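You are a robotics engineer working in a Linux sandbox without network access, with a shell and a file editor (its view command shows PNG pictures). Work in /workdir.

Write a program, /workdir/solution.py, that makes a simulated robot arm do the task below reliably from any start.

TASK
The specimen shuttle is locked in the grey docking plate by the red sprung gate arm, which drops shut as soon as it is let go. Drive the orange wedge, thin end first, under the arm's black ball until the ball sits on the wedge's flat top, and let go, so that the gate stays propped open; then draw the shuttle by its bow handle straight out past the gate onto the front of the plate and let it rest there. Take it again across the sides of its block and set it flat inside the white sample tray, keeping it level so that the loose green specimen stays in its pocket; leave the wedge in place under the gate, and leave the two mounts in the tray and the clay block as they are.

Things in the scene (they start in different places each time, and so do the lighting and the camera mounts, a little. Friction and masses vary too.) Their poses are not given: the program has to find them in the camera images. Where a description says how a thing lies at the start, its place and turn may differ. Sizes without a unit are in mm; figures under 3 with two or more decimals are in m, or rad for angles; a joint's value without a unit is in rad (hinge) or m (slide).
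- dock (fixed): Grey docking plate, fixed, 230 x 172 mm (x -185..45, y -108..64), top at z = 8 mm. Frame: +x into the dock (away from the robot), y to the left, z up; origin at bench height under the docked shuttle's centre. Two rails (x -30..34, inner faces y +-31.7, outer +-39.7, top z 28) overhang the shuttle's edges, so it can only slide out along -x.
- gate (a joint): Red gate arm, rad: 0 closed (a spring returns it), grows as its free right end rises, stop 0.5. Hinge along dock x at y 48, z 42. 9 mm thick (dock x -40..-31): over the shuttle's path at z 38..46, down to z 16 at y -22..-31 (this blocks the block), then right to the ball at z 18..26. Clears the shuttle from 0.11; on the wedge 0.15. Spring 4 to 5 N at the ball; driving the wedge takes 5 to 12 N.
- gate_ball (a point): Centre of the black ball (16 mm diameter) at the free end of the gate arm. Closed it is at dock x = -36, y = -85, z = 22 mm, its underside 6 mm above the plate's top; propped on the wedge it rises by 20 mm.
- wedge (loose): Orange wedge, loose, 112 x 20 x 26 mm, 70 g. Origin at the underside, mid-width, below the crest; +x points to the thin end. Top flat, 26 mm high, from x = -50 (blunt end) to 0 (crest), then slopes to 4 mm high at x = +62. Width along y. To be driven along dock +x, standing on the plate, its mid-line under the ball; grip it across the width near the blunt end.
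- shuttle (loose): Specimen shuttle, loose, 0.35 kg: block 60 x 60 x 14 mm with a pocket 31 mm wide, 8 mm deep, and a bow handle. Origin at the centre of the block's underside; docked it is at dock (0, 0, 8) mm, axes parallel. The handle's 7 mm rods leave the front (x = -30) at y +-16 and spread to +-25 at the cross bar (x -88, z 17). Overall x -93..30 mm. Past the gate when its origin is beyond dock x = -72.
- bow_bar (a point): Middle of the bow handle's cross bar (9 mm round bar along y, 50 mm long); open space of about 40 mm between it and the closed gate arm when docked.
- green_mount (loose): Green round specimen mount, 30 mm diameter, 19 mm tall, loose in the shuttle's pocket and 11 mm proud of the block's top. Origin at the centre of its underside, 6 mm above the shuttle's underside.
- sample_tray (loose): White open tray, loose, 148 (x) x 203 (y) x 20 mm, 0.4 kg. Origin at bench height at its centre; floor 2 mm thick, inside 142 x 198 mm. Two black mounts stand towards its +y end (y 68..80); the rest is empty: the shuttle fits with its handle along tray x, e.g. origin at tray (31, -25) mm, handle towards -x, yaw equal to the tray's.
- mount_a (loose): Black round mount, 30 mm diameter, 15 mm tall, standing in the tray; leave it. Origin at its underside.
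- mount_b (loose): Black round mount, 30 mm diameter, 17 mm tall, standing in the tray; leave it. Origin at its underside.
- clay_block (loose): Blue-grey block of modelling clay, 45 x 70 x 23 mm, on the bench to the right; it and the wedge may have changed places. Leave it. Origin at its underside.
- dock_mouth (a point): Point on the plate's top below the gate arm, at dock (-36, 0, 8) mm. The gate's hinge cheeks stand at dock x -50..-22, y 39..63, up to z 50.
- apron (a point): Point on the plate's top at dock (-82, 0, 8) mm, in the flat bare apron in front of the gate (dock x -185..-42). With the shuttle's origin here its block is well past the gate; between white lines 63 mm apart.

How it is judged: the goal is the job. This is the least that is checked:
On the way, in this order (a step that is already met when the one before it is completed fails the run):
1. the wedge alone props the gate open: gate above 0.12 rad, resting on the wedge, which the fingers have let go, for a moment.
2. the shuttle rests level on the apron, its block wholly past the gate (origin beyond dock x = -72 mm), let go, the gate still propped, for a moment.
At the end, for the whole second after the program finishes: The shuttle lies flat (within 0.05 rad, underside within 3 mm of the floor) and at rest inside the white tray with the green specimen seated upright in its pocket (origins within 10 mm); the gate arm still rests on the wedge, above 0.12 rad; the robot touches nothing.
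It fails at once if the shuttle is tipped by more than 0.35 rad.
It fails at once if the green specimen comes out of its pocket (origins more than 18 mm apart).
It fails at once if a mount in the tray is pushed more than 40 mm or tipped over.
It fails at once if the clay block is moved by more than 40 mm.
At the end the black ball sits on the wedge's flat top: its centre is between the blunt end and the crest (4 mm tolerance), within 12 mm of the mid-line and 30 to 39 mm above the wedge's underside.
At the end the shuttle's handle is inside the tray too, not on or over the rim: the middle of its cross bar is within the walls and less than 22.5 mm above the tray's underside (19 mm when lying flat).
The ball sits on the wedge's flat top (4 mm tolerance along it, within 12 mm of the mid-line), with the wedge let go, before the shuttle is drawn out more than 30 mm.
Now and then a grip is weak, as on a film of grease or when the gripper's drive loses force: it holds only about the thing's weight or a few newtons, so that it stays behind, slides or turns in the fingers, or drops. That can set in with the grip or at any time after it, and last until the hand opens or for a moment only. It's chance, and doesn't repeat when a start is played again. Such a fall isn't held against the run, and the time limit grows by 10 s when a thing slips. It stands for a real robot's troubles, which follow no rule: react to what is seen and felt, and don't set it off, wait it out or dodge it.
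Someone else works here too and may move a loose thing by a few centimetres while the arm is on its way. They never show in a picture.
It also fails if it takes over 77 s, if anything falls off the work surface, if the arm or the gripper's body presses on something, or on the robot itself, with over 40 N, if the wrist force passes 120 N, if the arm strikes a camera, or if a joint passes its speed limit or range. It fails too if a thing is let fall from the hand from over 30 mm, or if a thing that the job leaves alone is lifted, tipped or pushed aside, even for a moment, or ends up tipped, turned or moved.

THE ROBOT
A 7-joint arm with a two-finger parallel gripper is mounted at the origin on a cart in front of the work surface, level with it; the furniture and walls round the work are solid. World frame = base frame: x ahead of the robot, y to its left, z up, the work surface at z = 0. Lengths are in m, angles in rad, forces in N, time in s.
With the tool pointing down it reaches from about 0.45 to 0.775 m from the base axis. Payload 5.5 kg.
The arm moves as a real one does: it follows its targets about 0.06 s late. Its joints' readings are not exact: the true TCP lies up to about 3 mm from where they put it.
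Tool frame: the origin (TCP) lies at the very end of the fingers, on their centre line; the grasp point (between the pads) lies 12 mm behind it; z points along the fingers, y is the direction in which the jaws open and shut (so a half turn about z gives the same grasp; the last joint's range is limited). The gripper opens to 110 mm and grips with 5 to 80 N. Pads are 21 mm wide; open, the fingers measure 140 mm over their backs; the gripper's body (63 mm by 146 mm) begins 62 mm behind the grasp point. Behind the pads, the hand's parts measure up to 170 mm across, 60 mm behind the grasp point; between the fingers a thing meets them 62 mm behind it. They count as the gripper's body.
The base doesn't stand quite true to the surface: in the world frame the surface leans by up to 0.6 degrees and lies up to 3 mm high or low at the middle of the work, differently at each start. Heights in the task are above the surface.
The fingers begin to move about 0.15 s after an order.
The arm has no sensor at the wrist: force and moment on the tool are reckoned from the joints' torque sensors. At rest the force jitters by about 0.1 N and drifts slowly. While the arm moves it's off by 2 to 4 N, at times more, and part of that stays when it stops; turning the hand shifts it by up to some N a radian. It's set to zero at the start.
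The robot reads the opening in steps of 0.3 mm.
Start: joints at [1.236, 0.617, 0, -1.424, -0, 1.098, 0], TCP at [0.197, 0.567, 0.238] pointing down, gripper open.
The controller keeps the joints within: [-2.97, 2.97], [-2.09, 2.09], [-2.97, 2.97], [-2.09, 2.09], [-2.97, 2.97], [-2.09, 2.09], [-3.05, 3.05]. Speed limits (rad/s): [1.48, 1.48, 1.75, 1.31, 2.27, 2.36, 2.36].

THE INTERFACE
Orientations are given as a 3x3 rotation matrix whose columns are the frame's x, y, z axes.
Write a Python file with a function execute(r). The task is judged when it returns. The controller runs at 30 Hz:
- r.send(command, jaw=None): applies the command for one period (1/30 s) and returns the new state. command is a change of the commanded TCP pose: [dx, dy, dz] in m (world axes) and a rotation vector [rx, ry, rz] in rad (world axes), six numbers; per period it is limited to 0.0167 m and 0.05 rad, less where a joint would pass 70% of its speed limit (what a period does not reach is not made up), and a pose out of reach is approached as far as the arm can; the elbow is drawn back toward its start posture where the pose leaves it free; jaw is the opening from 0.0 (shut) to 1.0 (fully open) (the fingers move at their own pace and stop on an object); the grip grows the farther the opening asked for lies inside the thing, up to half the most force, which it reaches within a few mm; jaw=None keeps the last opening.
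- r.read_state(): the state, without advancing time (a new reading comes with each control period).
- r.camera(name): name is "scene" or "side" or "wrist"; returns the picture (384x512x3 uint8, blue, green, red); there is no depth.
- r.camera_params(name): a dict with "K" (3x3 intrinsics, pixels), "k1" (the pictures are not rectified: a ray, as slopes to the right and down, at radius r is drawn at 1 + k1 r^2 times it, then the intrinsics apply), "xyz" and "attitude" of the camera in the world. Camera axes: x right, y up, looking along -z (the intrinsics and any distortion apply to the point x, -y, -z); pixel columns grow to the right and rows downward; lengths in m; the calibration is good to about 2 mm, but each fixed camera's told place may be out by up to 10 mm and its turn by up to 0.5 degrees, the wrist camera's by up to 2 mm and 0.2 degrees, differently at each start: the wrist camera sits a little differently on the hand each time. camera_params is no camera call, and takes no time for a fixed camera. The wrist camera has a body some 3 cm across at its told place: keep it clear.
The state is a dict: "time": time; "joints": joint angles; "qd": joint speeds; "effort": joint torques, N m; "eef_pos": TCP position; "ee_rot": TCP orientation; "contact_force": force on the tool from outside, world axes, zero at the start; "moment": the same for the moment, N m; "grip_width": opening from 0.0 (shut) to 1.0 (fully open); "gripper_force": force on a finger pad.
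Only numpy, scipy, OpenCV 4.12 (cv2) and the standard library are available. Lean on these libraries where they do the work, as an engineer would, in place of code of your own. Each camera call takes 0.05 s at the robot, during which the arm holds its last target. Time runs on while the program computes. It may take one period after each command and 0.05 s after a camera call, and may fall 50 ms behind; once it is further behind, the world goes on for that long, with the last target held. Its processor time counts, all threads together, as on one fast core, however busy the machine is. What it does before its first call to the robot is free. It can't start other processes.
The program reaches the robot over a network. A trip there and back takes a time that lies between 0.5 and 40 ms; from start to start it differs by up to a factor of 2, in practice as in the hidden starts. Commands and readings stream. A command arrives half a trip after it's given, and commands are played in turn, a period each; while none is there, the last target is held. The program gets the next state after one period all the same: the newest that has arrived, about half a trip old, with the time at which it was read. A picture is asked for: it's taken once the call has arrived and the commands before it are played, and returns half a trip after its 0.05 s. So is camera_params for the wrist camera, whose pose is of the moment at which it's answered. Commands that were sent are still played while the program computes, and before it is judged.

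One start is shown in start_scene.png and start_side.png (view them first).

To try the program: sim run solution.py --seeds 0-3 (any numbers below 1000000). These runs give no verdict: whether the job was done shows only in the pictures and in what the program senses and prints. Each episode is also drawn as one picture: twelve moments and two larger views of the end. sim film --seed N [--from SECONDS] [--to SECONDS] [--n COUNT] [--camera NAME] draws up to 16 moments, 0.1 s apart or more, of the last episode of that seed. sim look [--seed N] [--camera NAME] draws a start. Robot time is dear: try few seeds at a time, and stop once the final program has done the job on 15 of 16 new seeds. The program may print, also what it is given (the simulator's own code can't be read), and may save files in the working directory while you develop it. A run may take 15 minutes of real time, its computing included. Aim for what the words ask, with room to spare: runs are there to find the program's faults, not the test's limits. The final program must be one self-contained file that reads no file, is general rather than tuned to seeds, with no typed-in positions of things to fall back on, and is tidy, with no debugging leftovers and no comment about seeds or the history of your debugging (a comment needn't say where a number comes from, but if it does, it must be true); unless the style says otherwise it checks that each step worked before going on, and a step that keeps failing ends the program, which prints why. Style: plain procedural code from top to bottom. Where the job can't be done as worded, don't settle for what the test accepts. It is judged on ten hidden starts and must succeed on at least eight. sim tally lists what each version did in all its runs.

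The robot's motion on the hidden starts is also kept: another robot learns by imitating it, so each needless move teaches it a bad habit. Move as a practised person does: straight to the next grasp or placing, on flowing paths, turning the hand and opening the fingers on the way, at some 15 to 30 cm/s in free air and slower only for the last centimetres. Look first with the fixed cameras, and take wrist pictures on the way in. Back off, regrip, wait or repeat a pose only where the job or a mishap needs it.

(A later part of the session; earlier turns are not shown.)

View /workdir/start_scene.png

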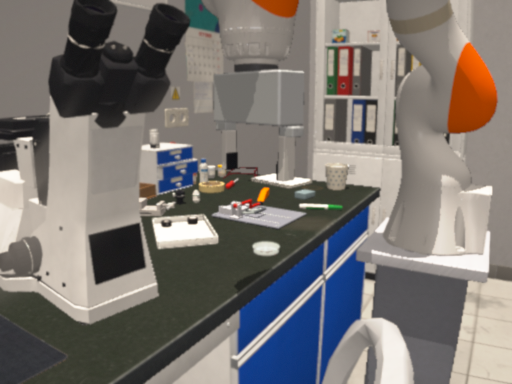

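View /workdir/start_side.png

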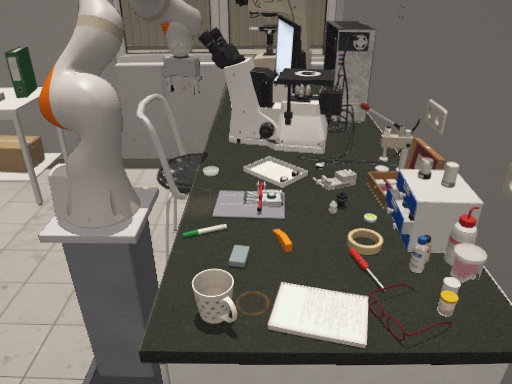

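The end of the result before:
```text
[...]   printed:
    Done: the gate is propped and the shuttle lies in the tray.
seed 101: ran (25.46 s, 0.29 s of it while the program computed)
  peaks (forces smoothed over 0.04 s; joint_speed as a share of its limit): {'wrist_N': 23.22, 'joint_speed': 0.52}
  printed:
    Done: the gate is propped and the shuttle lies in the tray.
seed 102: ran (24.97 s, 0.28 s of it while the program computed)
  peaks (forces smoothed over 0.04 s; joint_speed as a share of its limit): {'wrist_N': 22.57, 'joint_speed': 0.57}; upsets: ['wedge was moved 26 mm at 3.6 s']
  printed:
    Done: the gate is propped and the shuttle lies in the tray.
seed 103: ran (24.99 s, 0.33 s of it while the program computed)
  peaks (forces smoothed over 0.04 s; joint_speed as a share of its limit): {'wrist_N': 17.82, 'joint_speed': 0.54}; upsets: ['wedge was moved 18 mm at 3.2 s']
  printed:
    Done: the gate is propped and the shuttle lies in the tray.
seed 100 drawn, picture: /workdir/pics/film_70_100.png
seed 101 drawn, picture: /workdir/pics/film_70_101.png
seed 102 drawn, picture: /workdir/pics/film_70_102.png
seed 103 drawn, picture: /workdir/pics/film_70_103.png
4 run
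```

```bash
cd /workdir && cat > ends.py <<'E'
import sys,glob,cv2,numpy as np,os
T=[]
for s in sys.argv[1:]:
    f=max(glob.glob(f'pics/film_*_{s}.png'),key=os.path.getmtime); im=cv2.imread(f)[675:].copy()
    w=im[:,:600]; sd=cv2.resize(im[130:355,780:1080],None,fx=2,fy=2,interpolation=cv2.INTER_CUBIC)
    t=np.hstack([w,sd]); cv2.putText(t,s,(10,50),0,1,(0,255,255),2); T.append(t)
cv2.imwrite('a.png',np.vstack(T))
E
python3 ends.py 100 101 102 103
```

View /workdir/a.png

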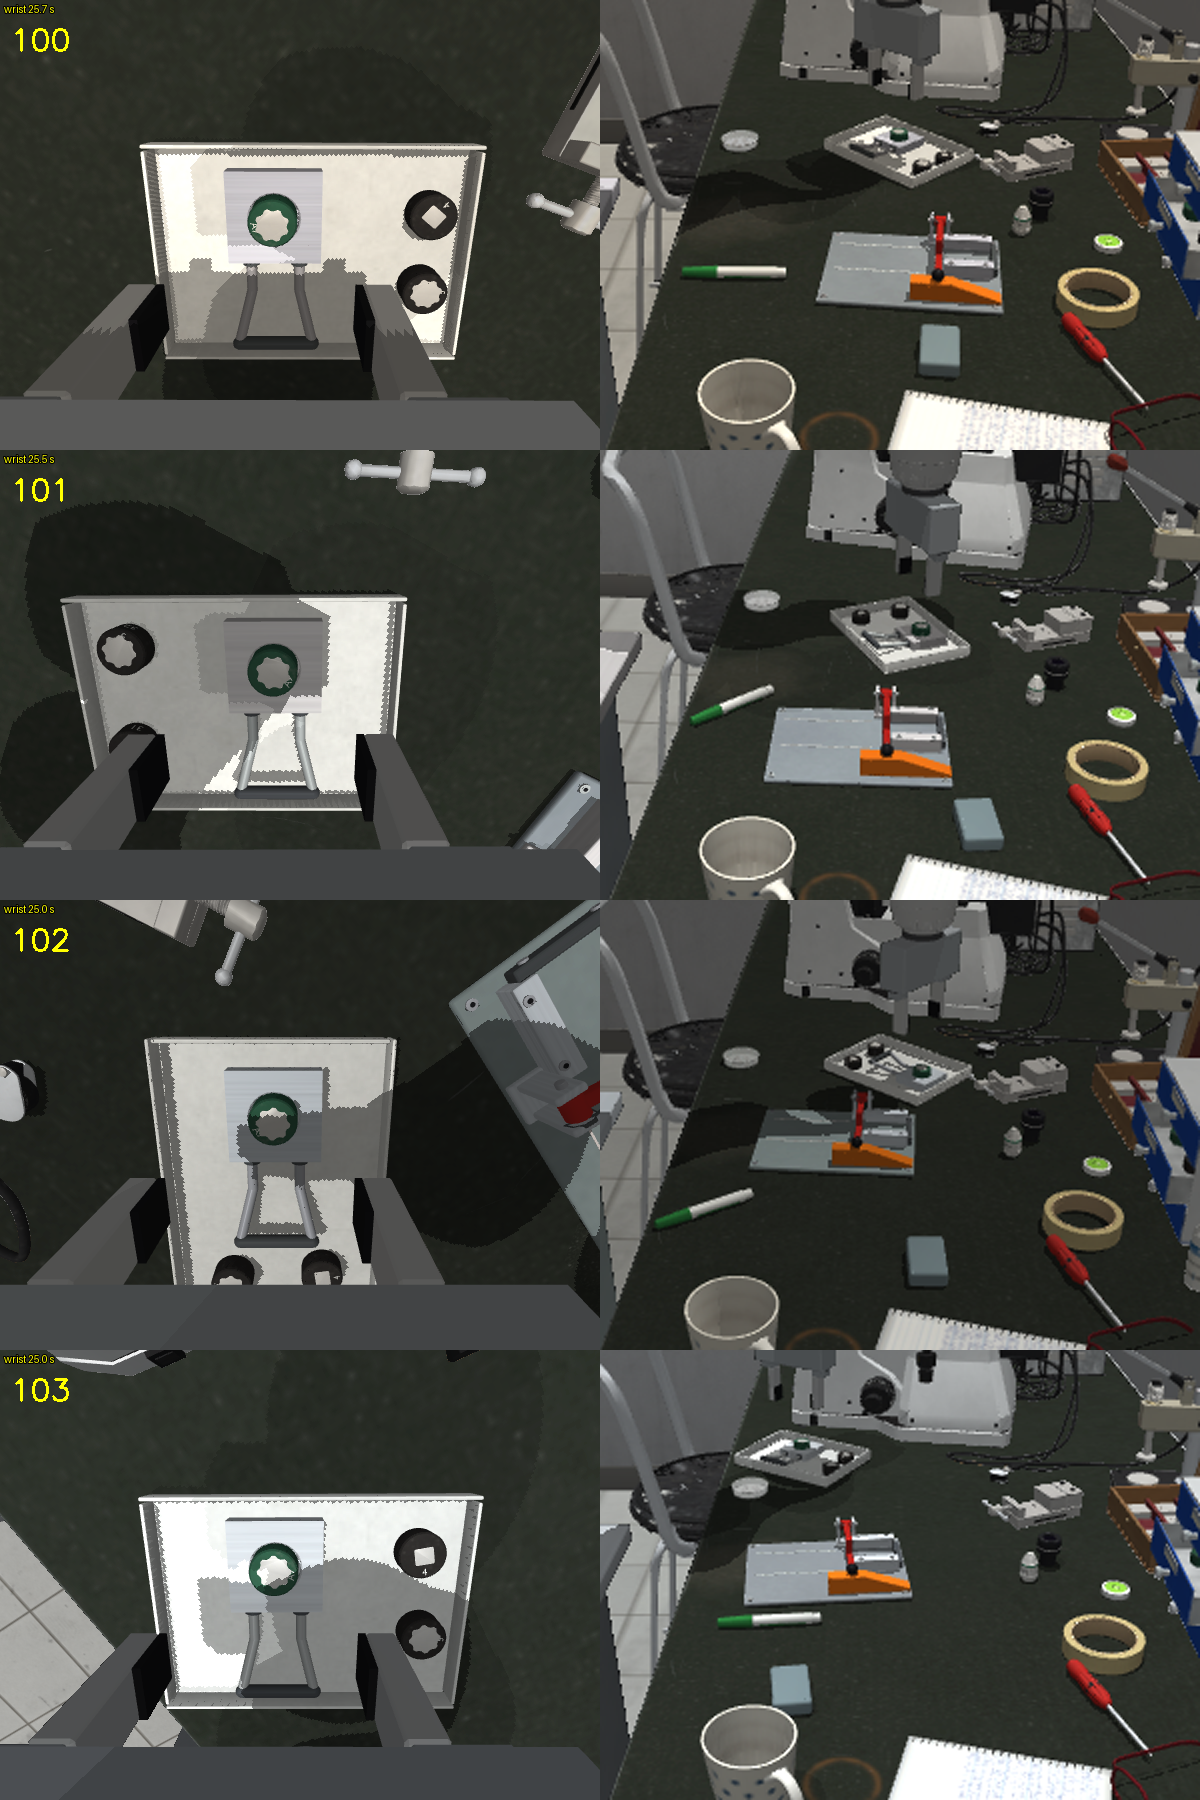

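```bash
cd /workdir && sim run solution.py --seeds 104-107 | tee -a final.log | grep -v drawn; python3 ends.py 104 105 106 107
```

View /workdir/a.png

```text
seed 104: ran (25.13 s, 0.3 s of it while the program computed)
  peaks (forces smoothed over 0.04 s; joint_speed as a share of its limit): {'wrist_N': 15.89, 'joint_speed': 0.7}
  printed:
    Done: the gate is propped and the shuttle lies in the tray.
seed 105: ran (25.66 s, 0.27 s of it while the program computed)
  peaks (forces smoothed over 0.04 s; joint_speed as a share of its limit): {'wrist_N': 21.34, 'joint_speed': 0.53}; upsets: ['wedge was moved 29 mm at 3.6 s']
  printed:
    Done: the gate is propped and the shuttle lies in the tray.
seed 106: ran (24.8 s, 0.28 s of it while the program computed)
  peaks (forces smoothed over 0.04 s; joint_speed as a share of its limit): {'wrist_N': 24.94, 'joint_speed': 0.64}
  printed:
    Done: the gate is propped and the shuttle lies in the tray.
seed 107: ran (25.29 s, 0.25 s of it while the program computed)
  peaks (forces smoothed over 0.04 s; joint_speed as a share of its limit): {'wrist_N': 26.29, 'joint_speed': 0.5}
  printed:
    Done: the gate is propped and the shuttle lies in the tray.
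4 run
```

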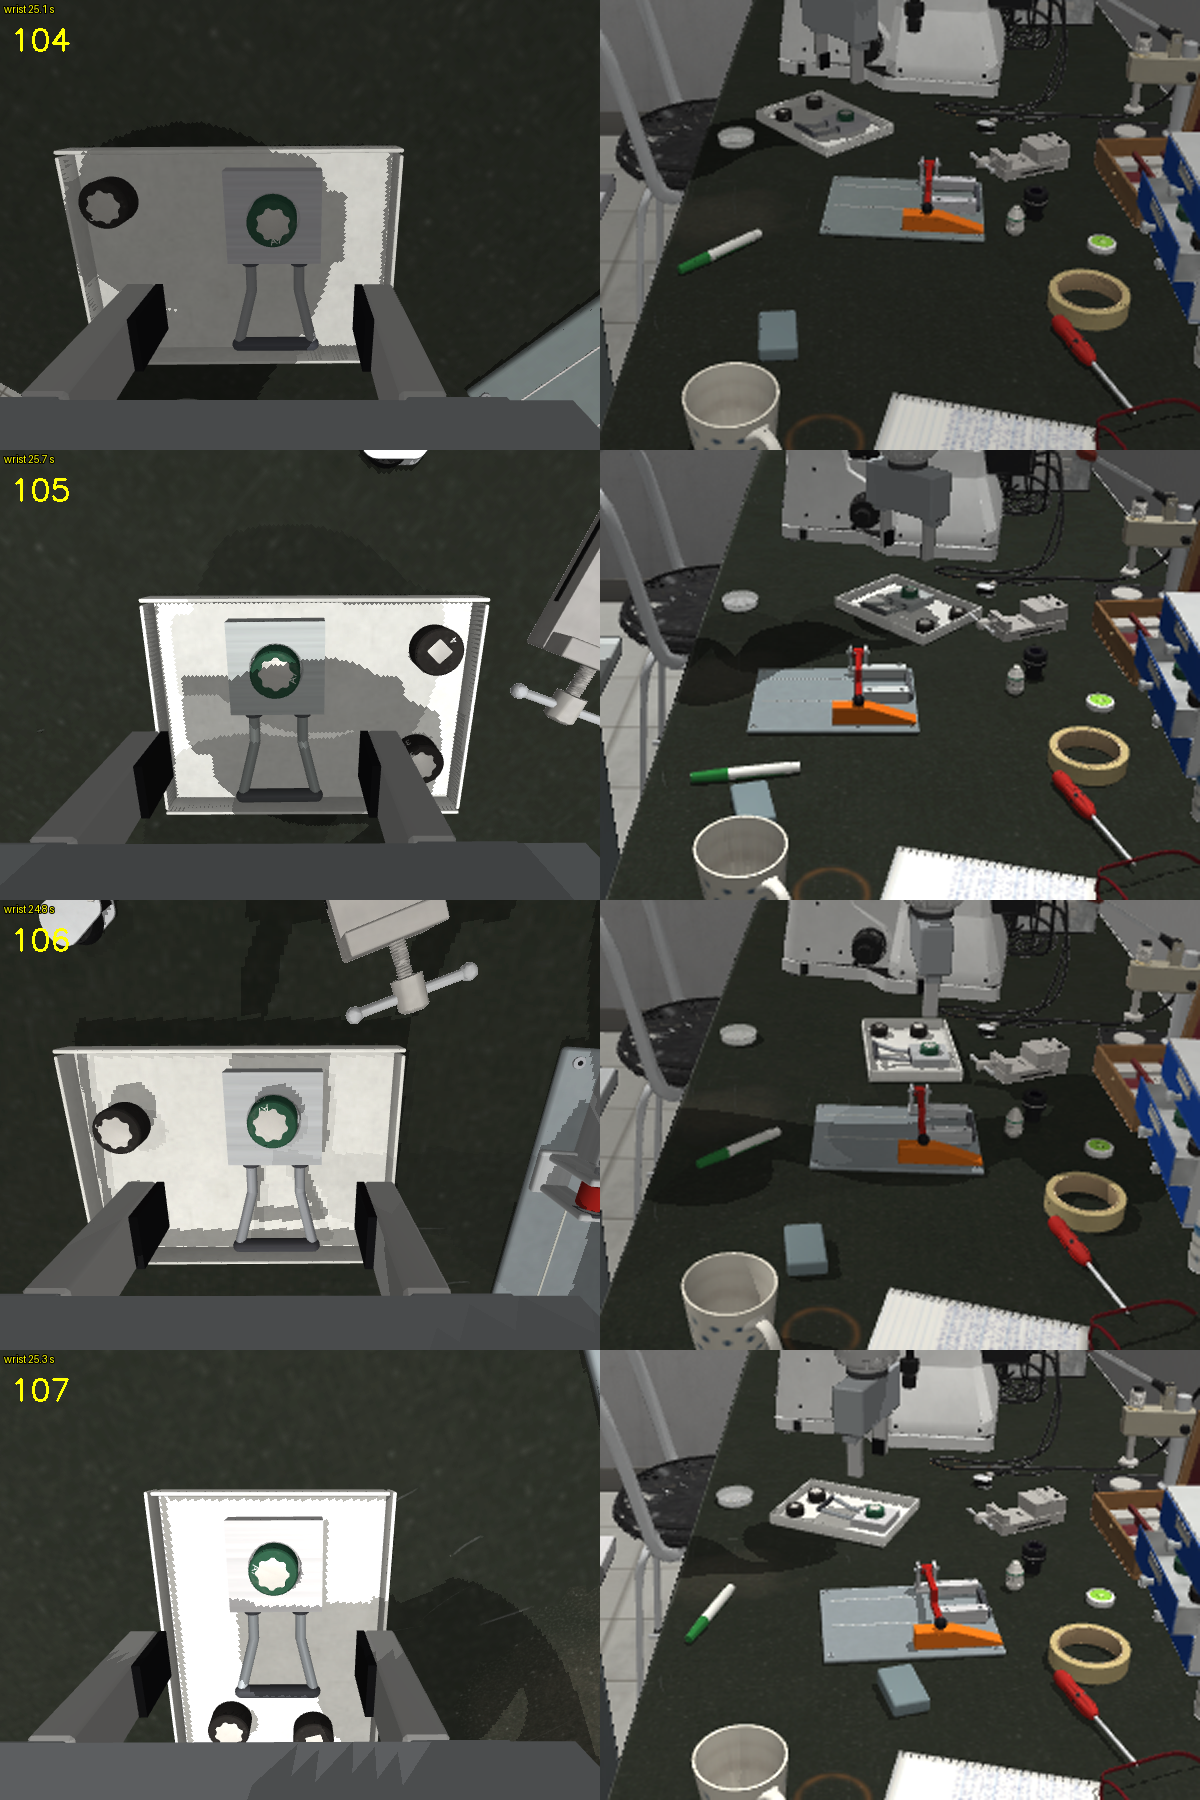

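```bash
cd /workdir && sim run solution.py --seeds 108-111 | tee -a final.log | grep -v drawn; python3 ends.py 108 109 110 111
```

View /workdir/a.png

```text
seed 108: ran (26.35 s, 0.28 s of it while the program computed)
  peaks (forces smoothed over 0.04 s; joint_speed as a share of its limit): {'wrist_N': 23.7, 'joint_speed': 0.65}; upsets: ['wedge was moved 27 mm at 3.5 s']
  printed:
    Done: the gate is propped and the shuttle lies in the tray.
seed 109: ran (25.92 s, 0.33 s of it while the program computed)
  peaks (forces smoothed over 0.04 s; joint_speed as a share of its limit): {'wrist_N': 24.3, 'joint_speed': 0.7}
  printed:
    Done: the gate is propped and the shuttle lies in the tray.
seed 110: ran (31.38 s, 0.38 s of it while the program computed)
  peaks (forces smoothed over 0.04 s; joint_speed as a share of its limit): {'wrist_N': 38.09, 'joint_speed': 0.47}
  printed:
    shelve_shuttle: the fingers lost their hold.
    Done: the gate is propped and the shuttle lies in the tray.
seed 111: ran (24.16 s, 0.27 s of it while the program computed)
  peaks (forces smoothed over 0.04 s; joint_speed as a share of its limit): {'wrist_N': 31.85, 'joint_speed': 0.48}
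  printed:
    Done: the gate is propped and the shuttle lies in the tray.
4 run
```

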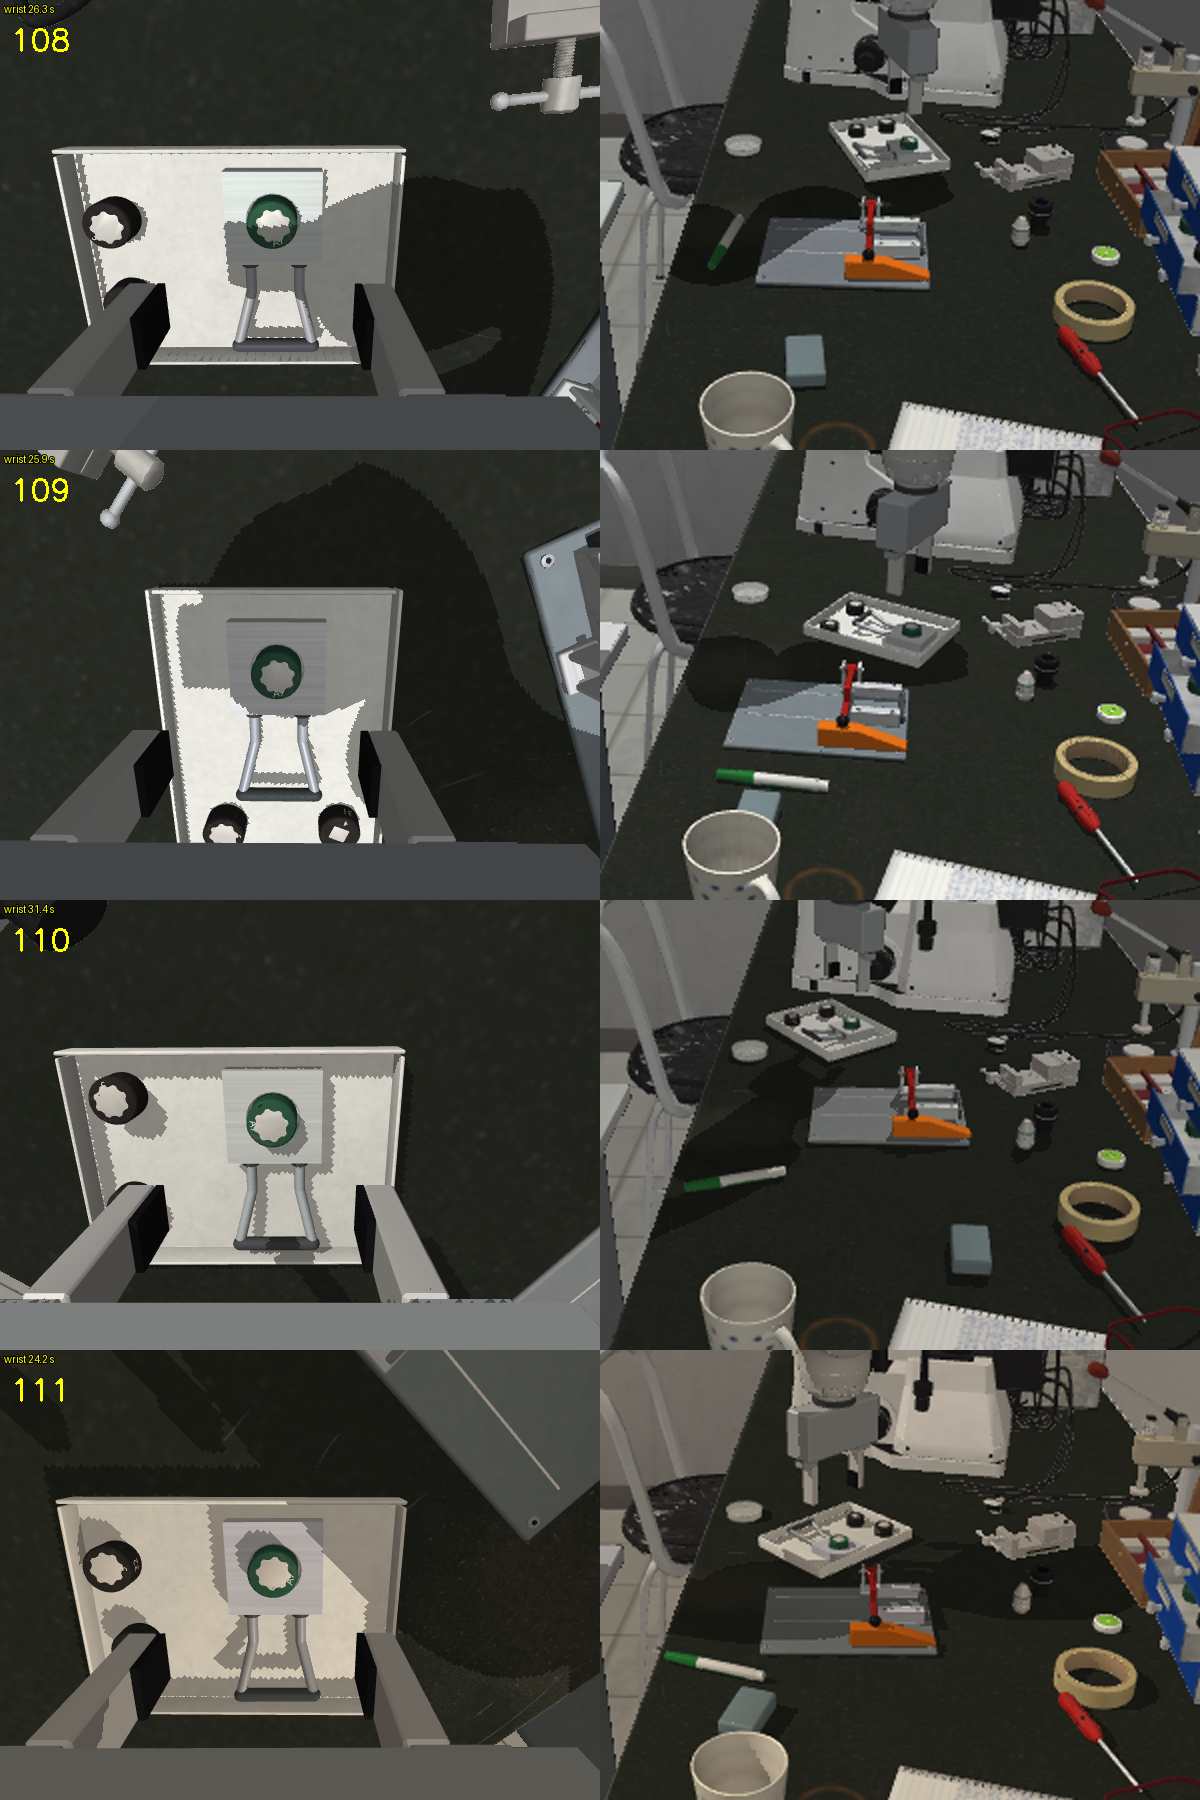

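```bash
cd /workdir && sim film --seed 110 --from 18.5 --to 23 --n 16 --camera wrist; sim run solution.py --seeds 112-115 | tee -a final.log | grep -v drawn; python3 ends.py 112 113 114 115; sim tally | tail -4
```

View /workdir/a.png

```text
picture: /workdir/pics/part_2_110.png
seed 112: ran (25.87 s, 0.33 s of it while the program computed)
  peaks (forces smoothed over 0.04 s; joint_speed as a share of its limit): {'wrist_N': 23.09, 'joint_speed': 0.51}
  printed:
    Done: the gate is propped and the shuttle lies in the tray.
seed 113: ran (25.18 s, 0.31 s of it while the program computed)
  peaks (forces smoothed over 0.04 s; joint_speed as a share of its limit): {'wrist_N': 25.06, 'joint_speed': 0.54}
  printed:
    Done: the gate is propped and the shuttle lies in the tray.
seed 114: ran (25.55 s, 0.31 s of it while the program computed)
  peaks (forces smoothed over 0.04 s; joint_speed as a share of its limit): {'wrist_N': 21.06, 'joint_speed': 0.67}
  printed:
    Done: the gate is propped and the shuttle lies in the tray.
seed 115: ran (25.28 s, 0.31 s of it while the program computed)
  peaks (forces smoothed over 0.04 s; joint_speed as a share of its limit): {'wrist_N': 15.65, 'joint_speed': 0.48}
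  printed:
    Done: the gate is propped and the shuttle lies in the tray.
4 run
version 18, dbg.py: 1 runs, on seeds 3; peak wrist force 20 N, highest fall 2 mm, largest shift of a thing to be left alone 0 mm
version 19, dbg.py: 1 runs, on seeds 25; peak wrist force 30 N, highest fall 4 mm, largest shift of a thing to be left alone 82 mm
version 20, dbg.py: 1 runs, on seeds 25; peak wrist force 27 N, highest fall 6 mm, largest shift of a thing to be left alone 19 mm
version 21, solution.py as it stands: 16 runs, on seeds 100-115; peak wrist force 38 N, highest fall 1 mm, largest shift of a thing to be left alone 0 mm
```

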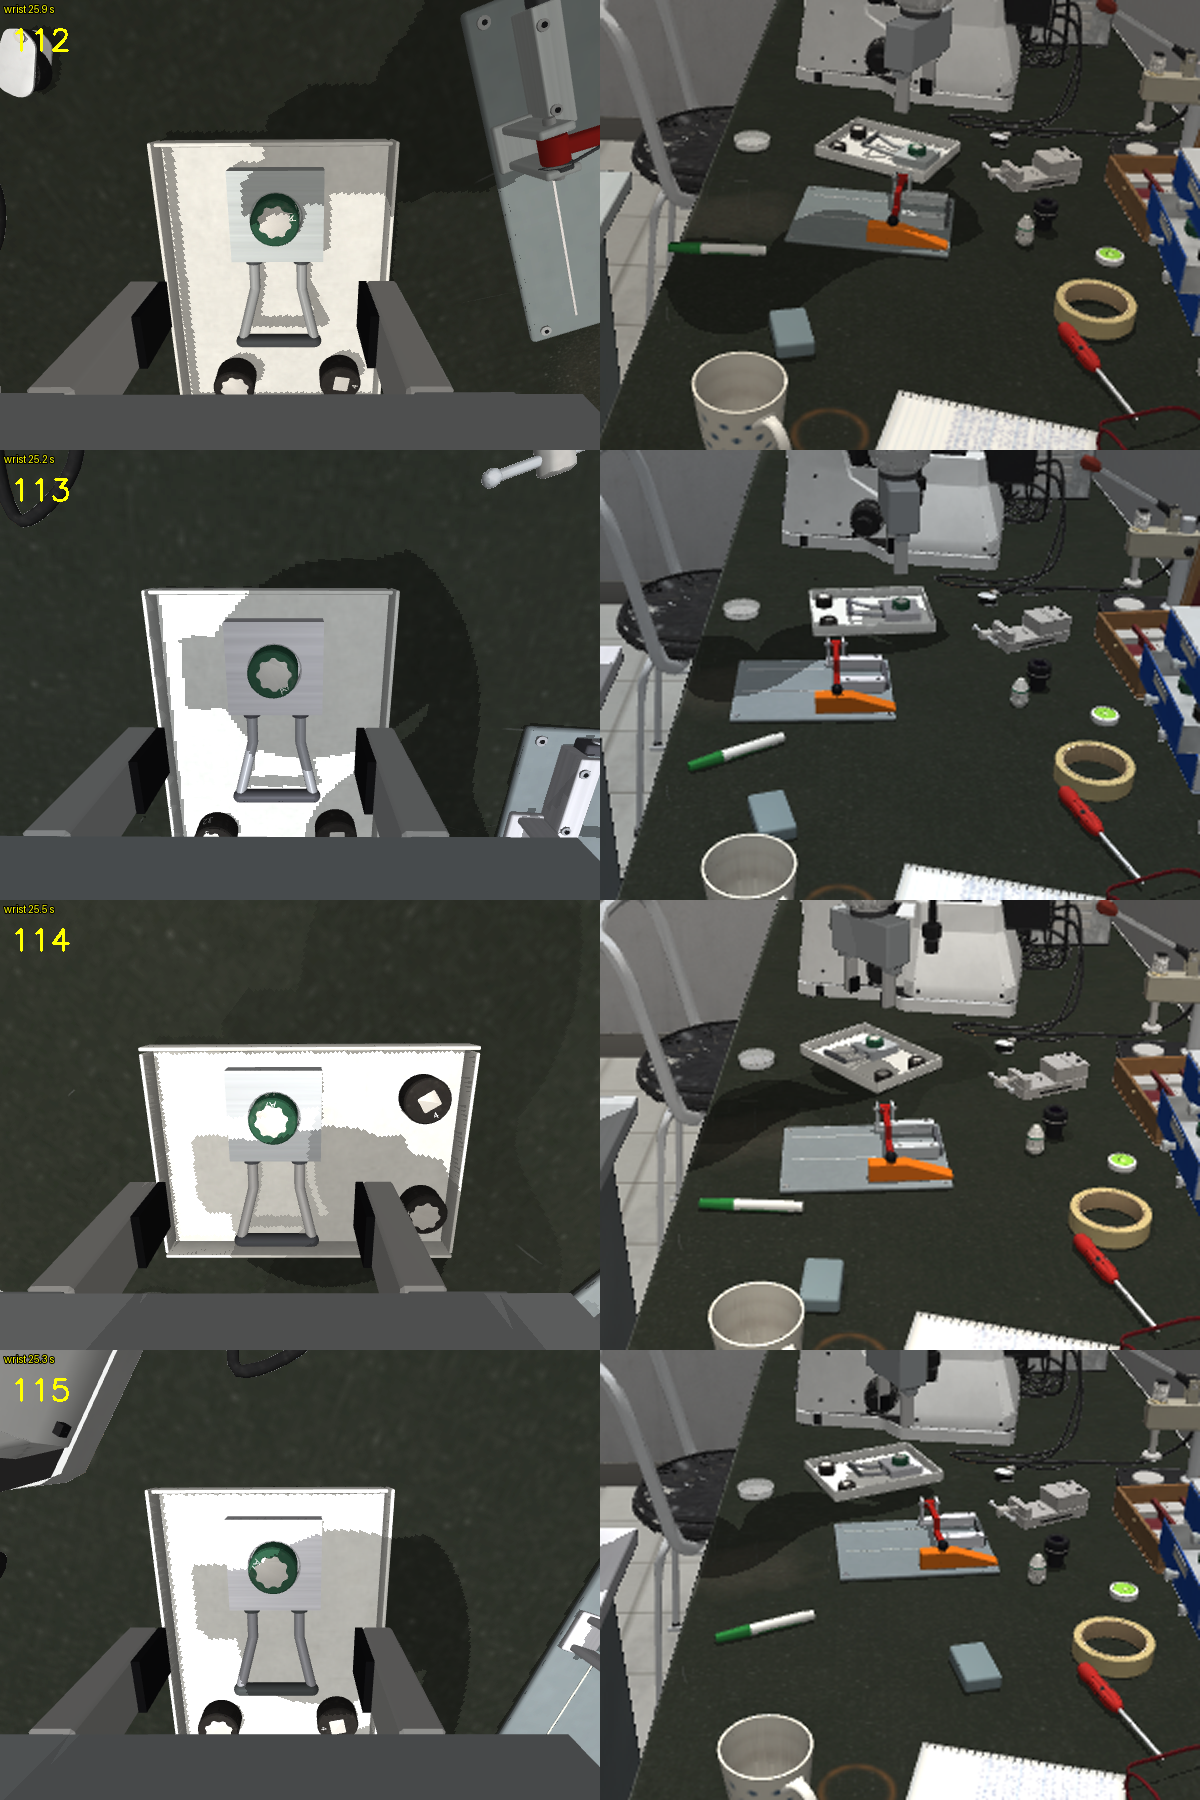

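View /workdir/pics/part_2_110.png

```bash
cd /workdir && grep -n "seed\|debug\|open(\|pickle" solution.py; wc -l solution.py; grep -c "was moved" final.log; grep -c Done final.log
```

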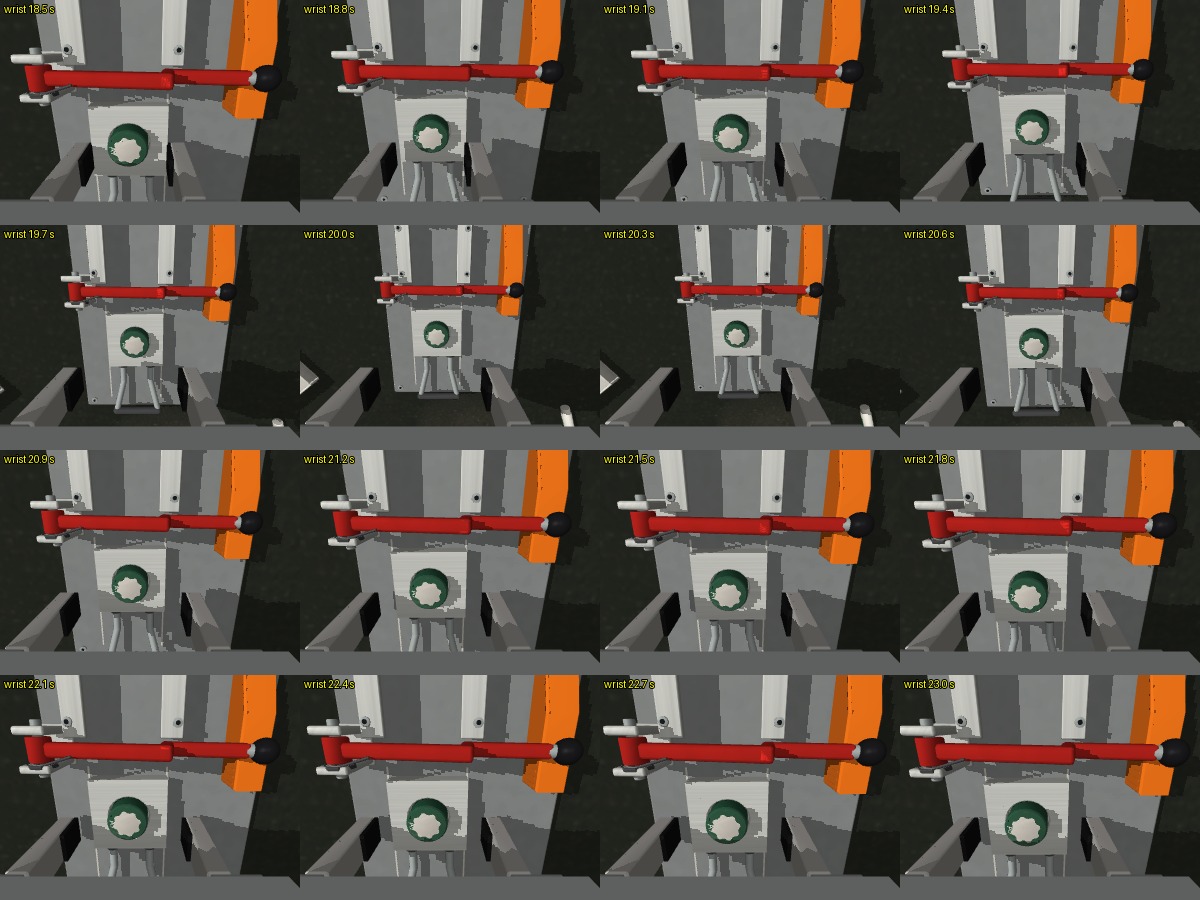

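```text
867 solution.py
4
16
```

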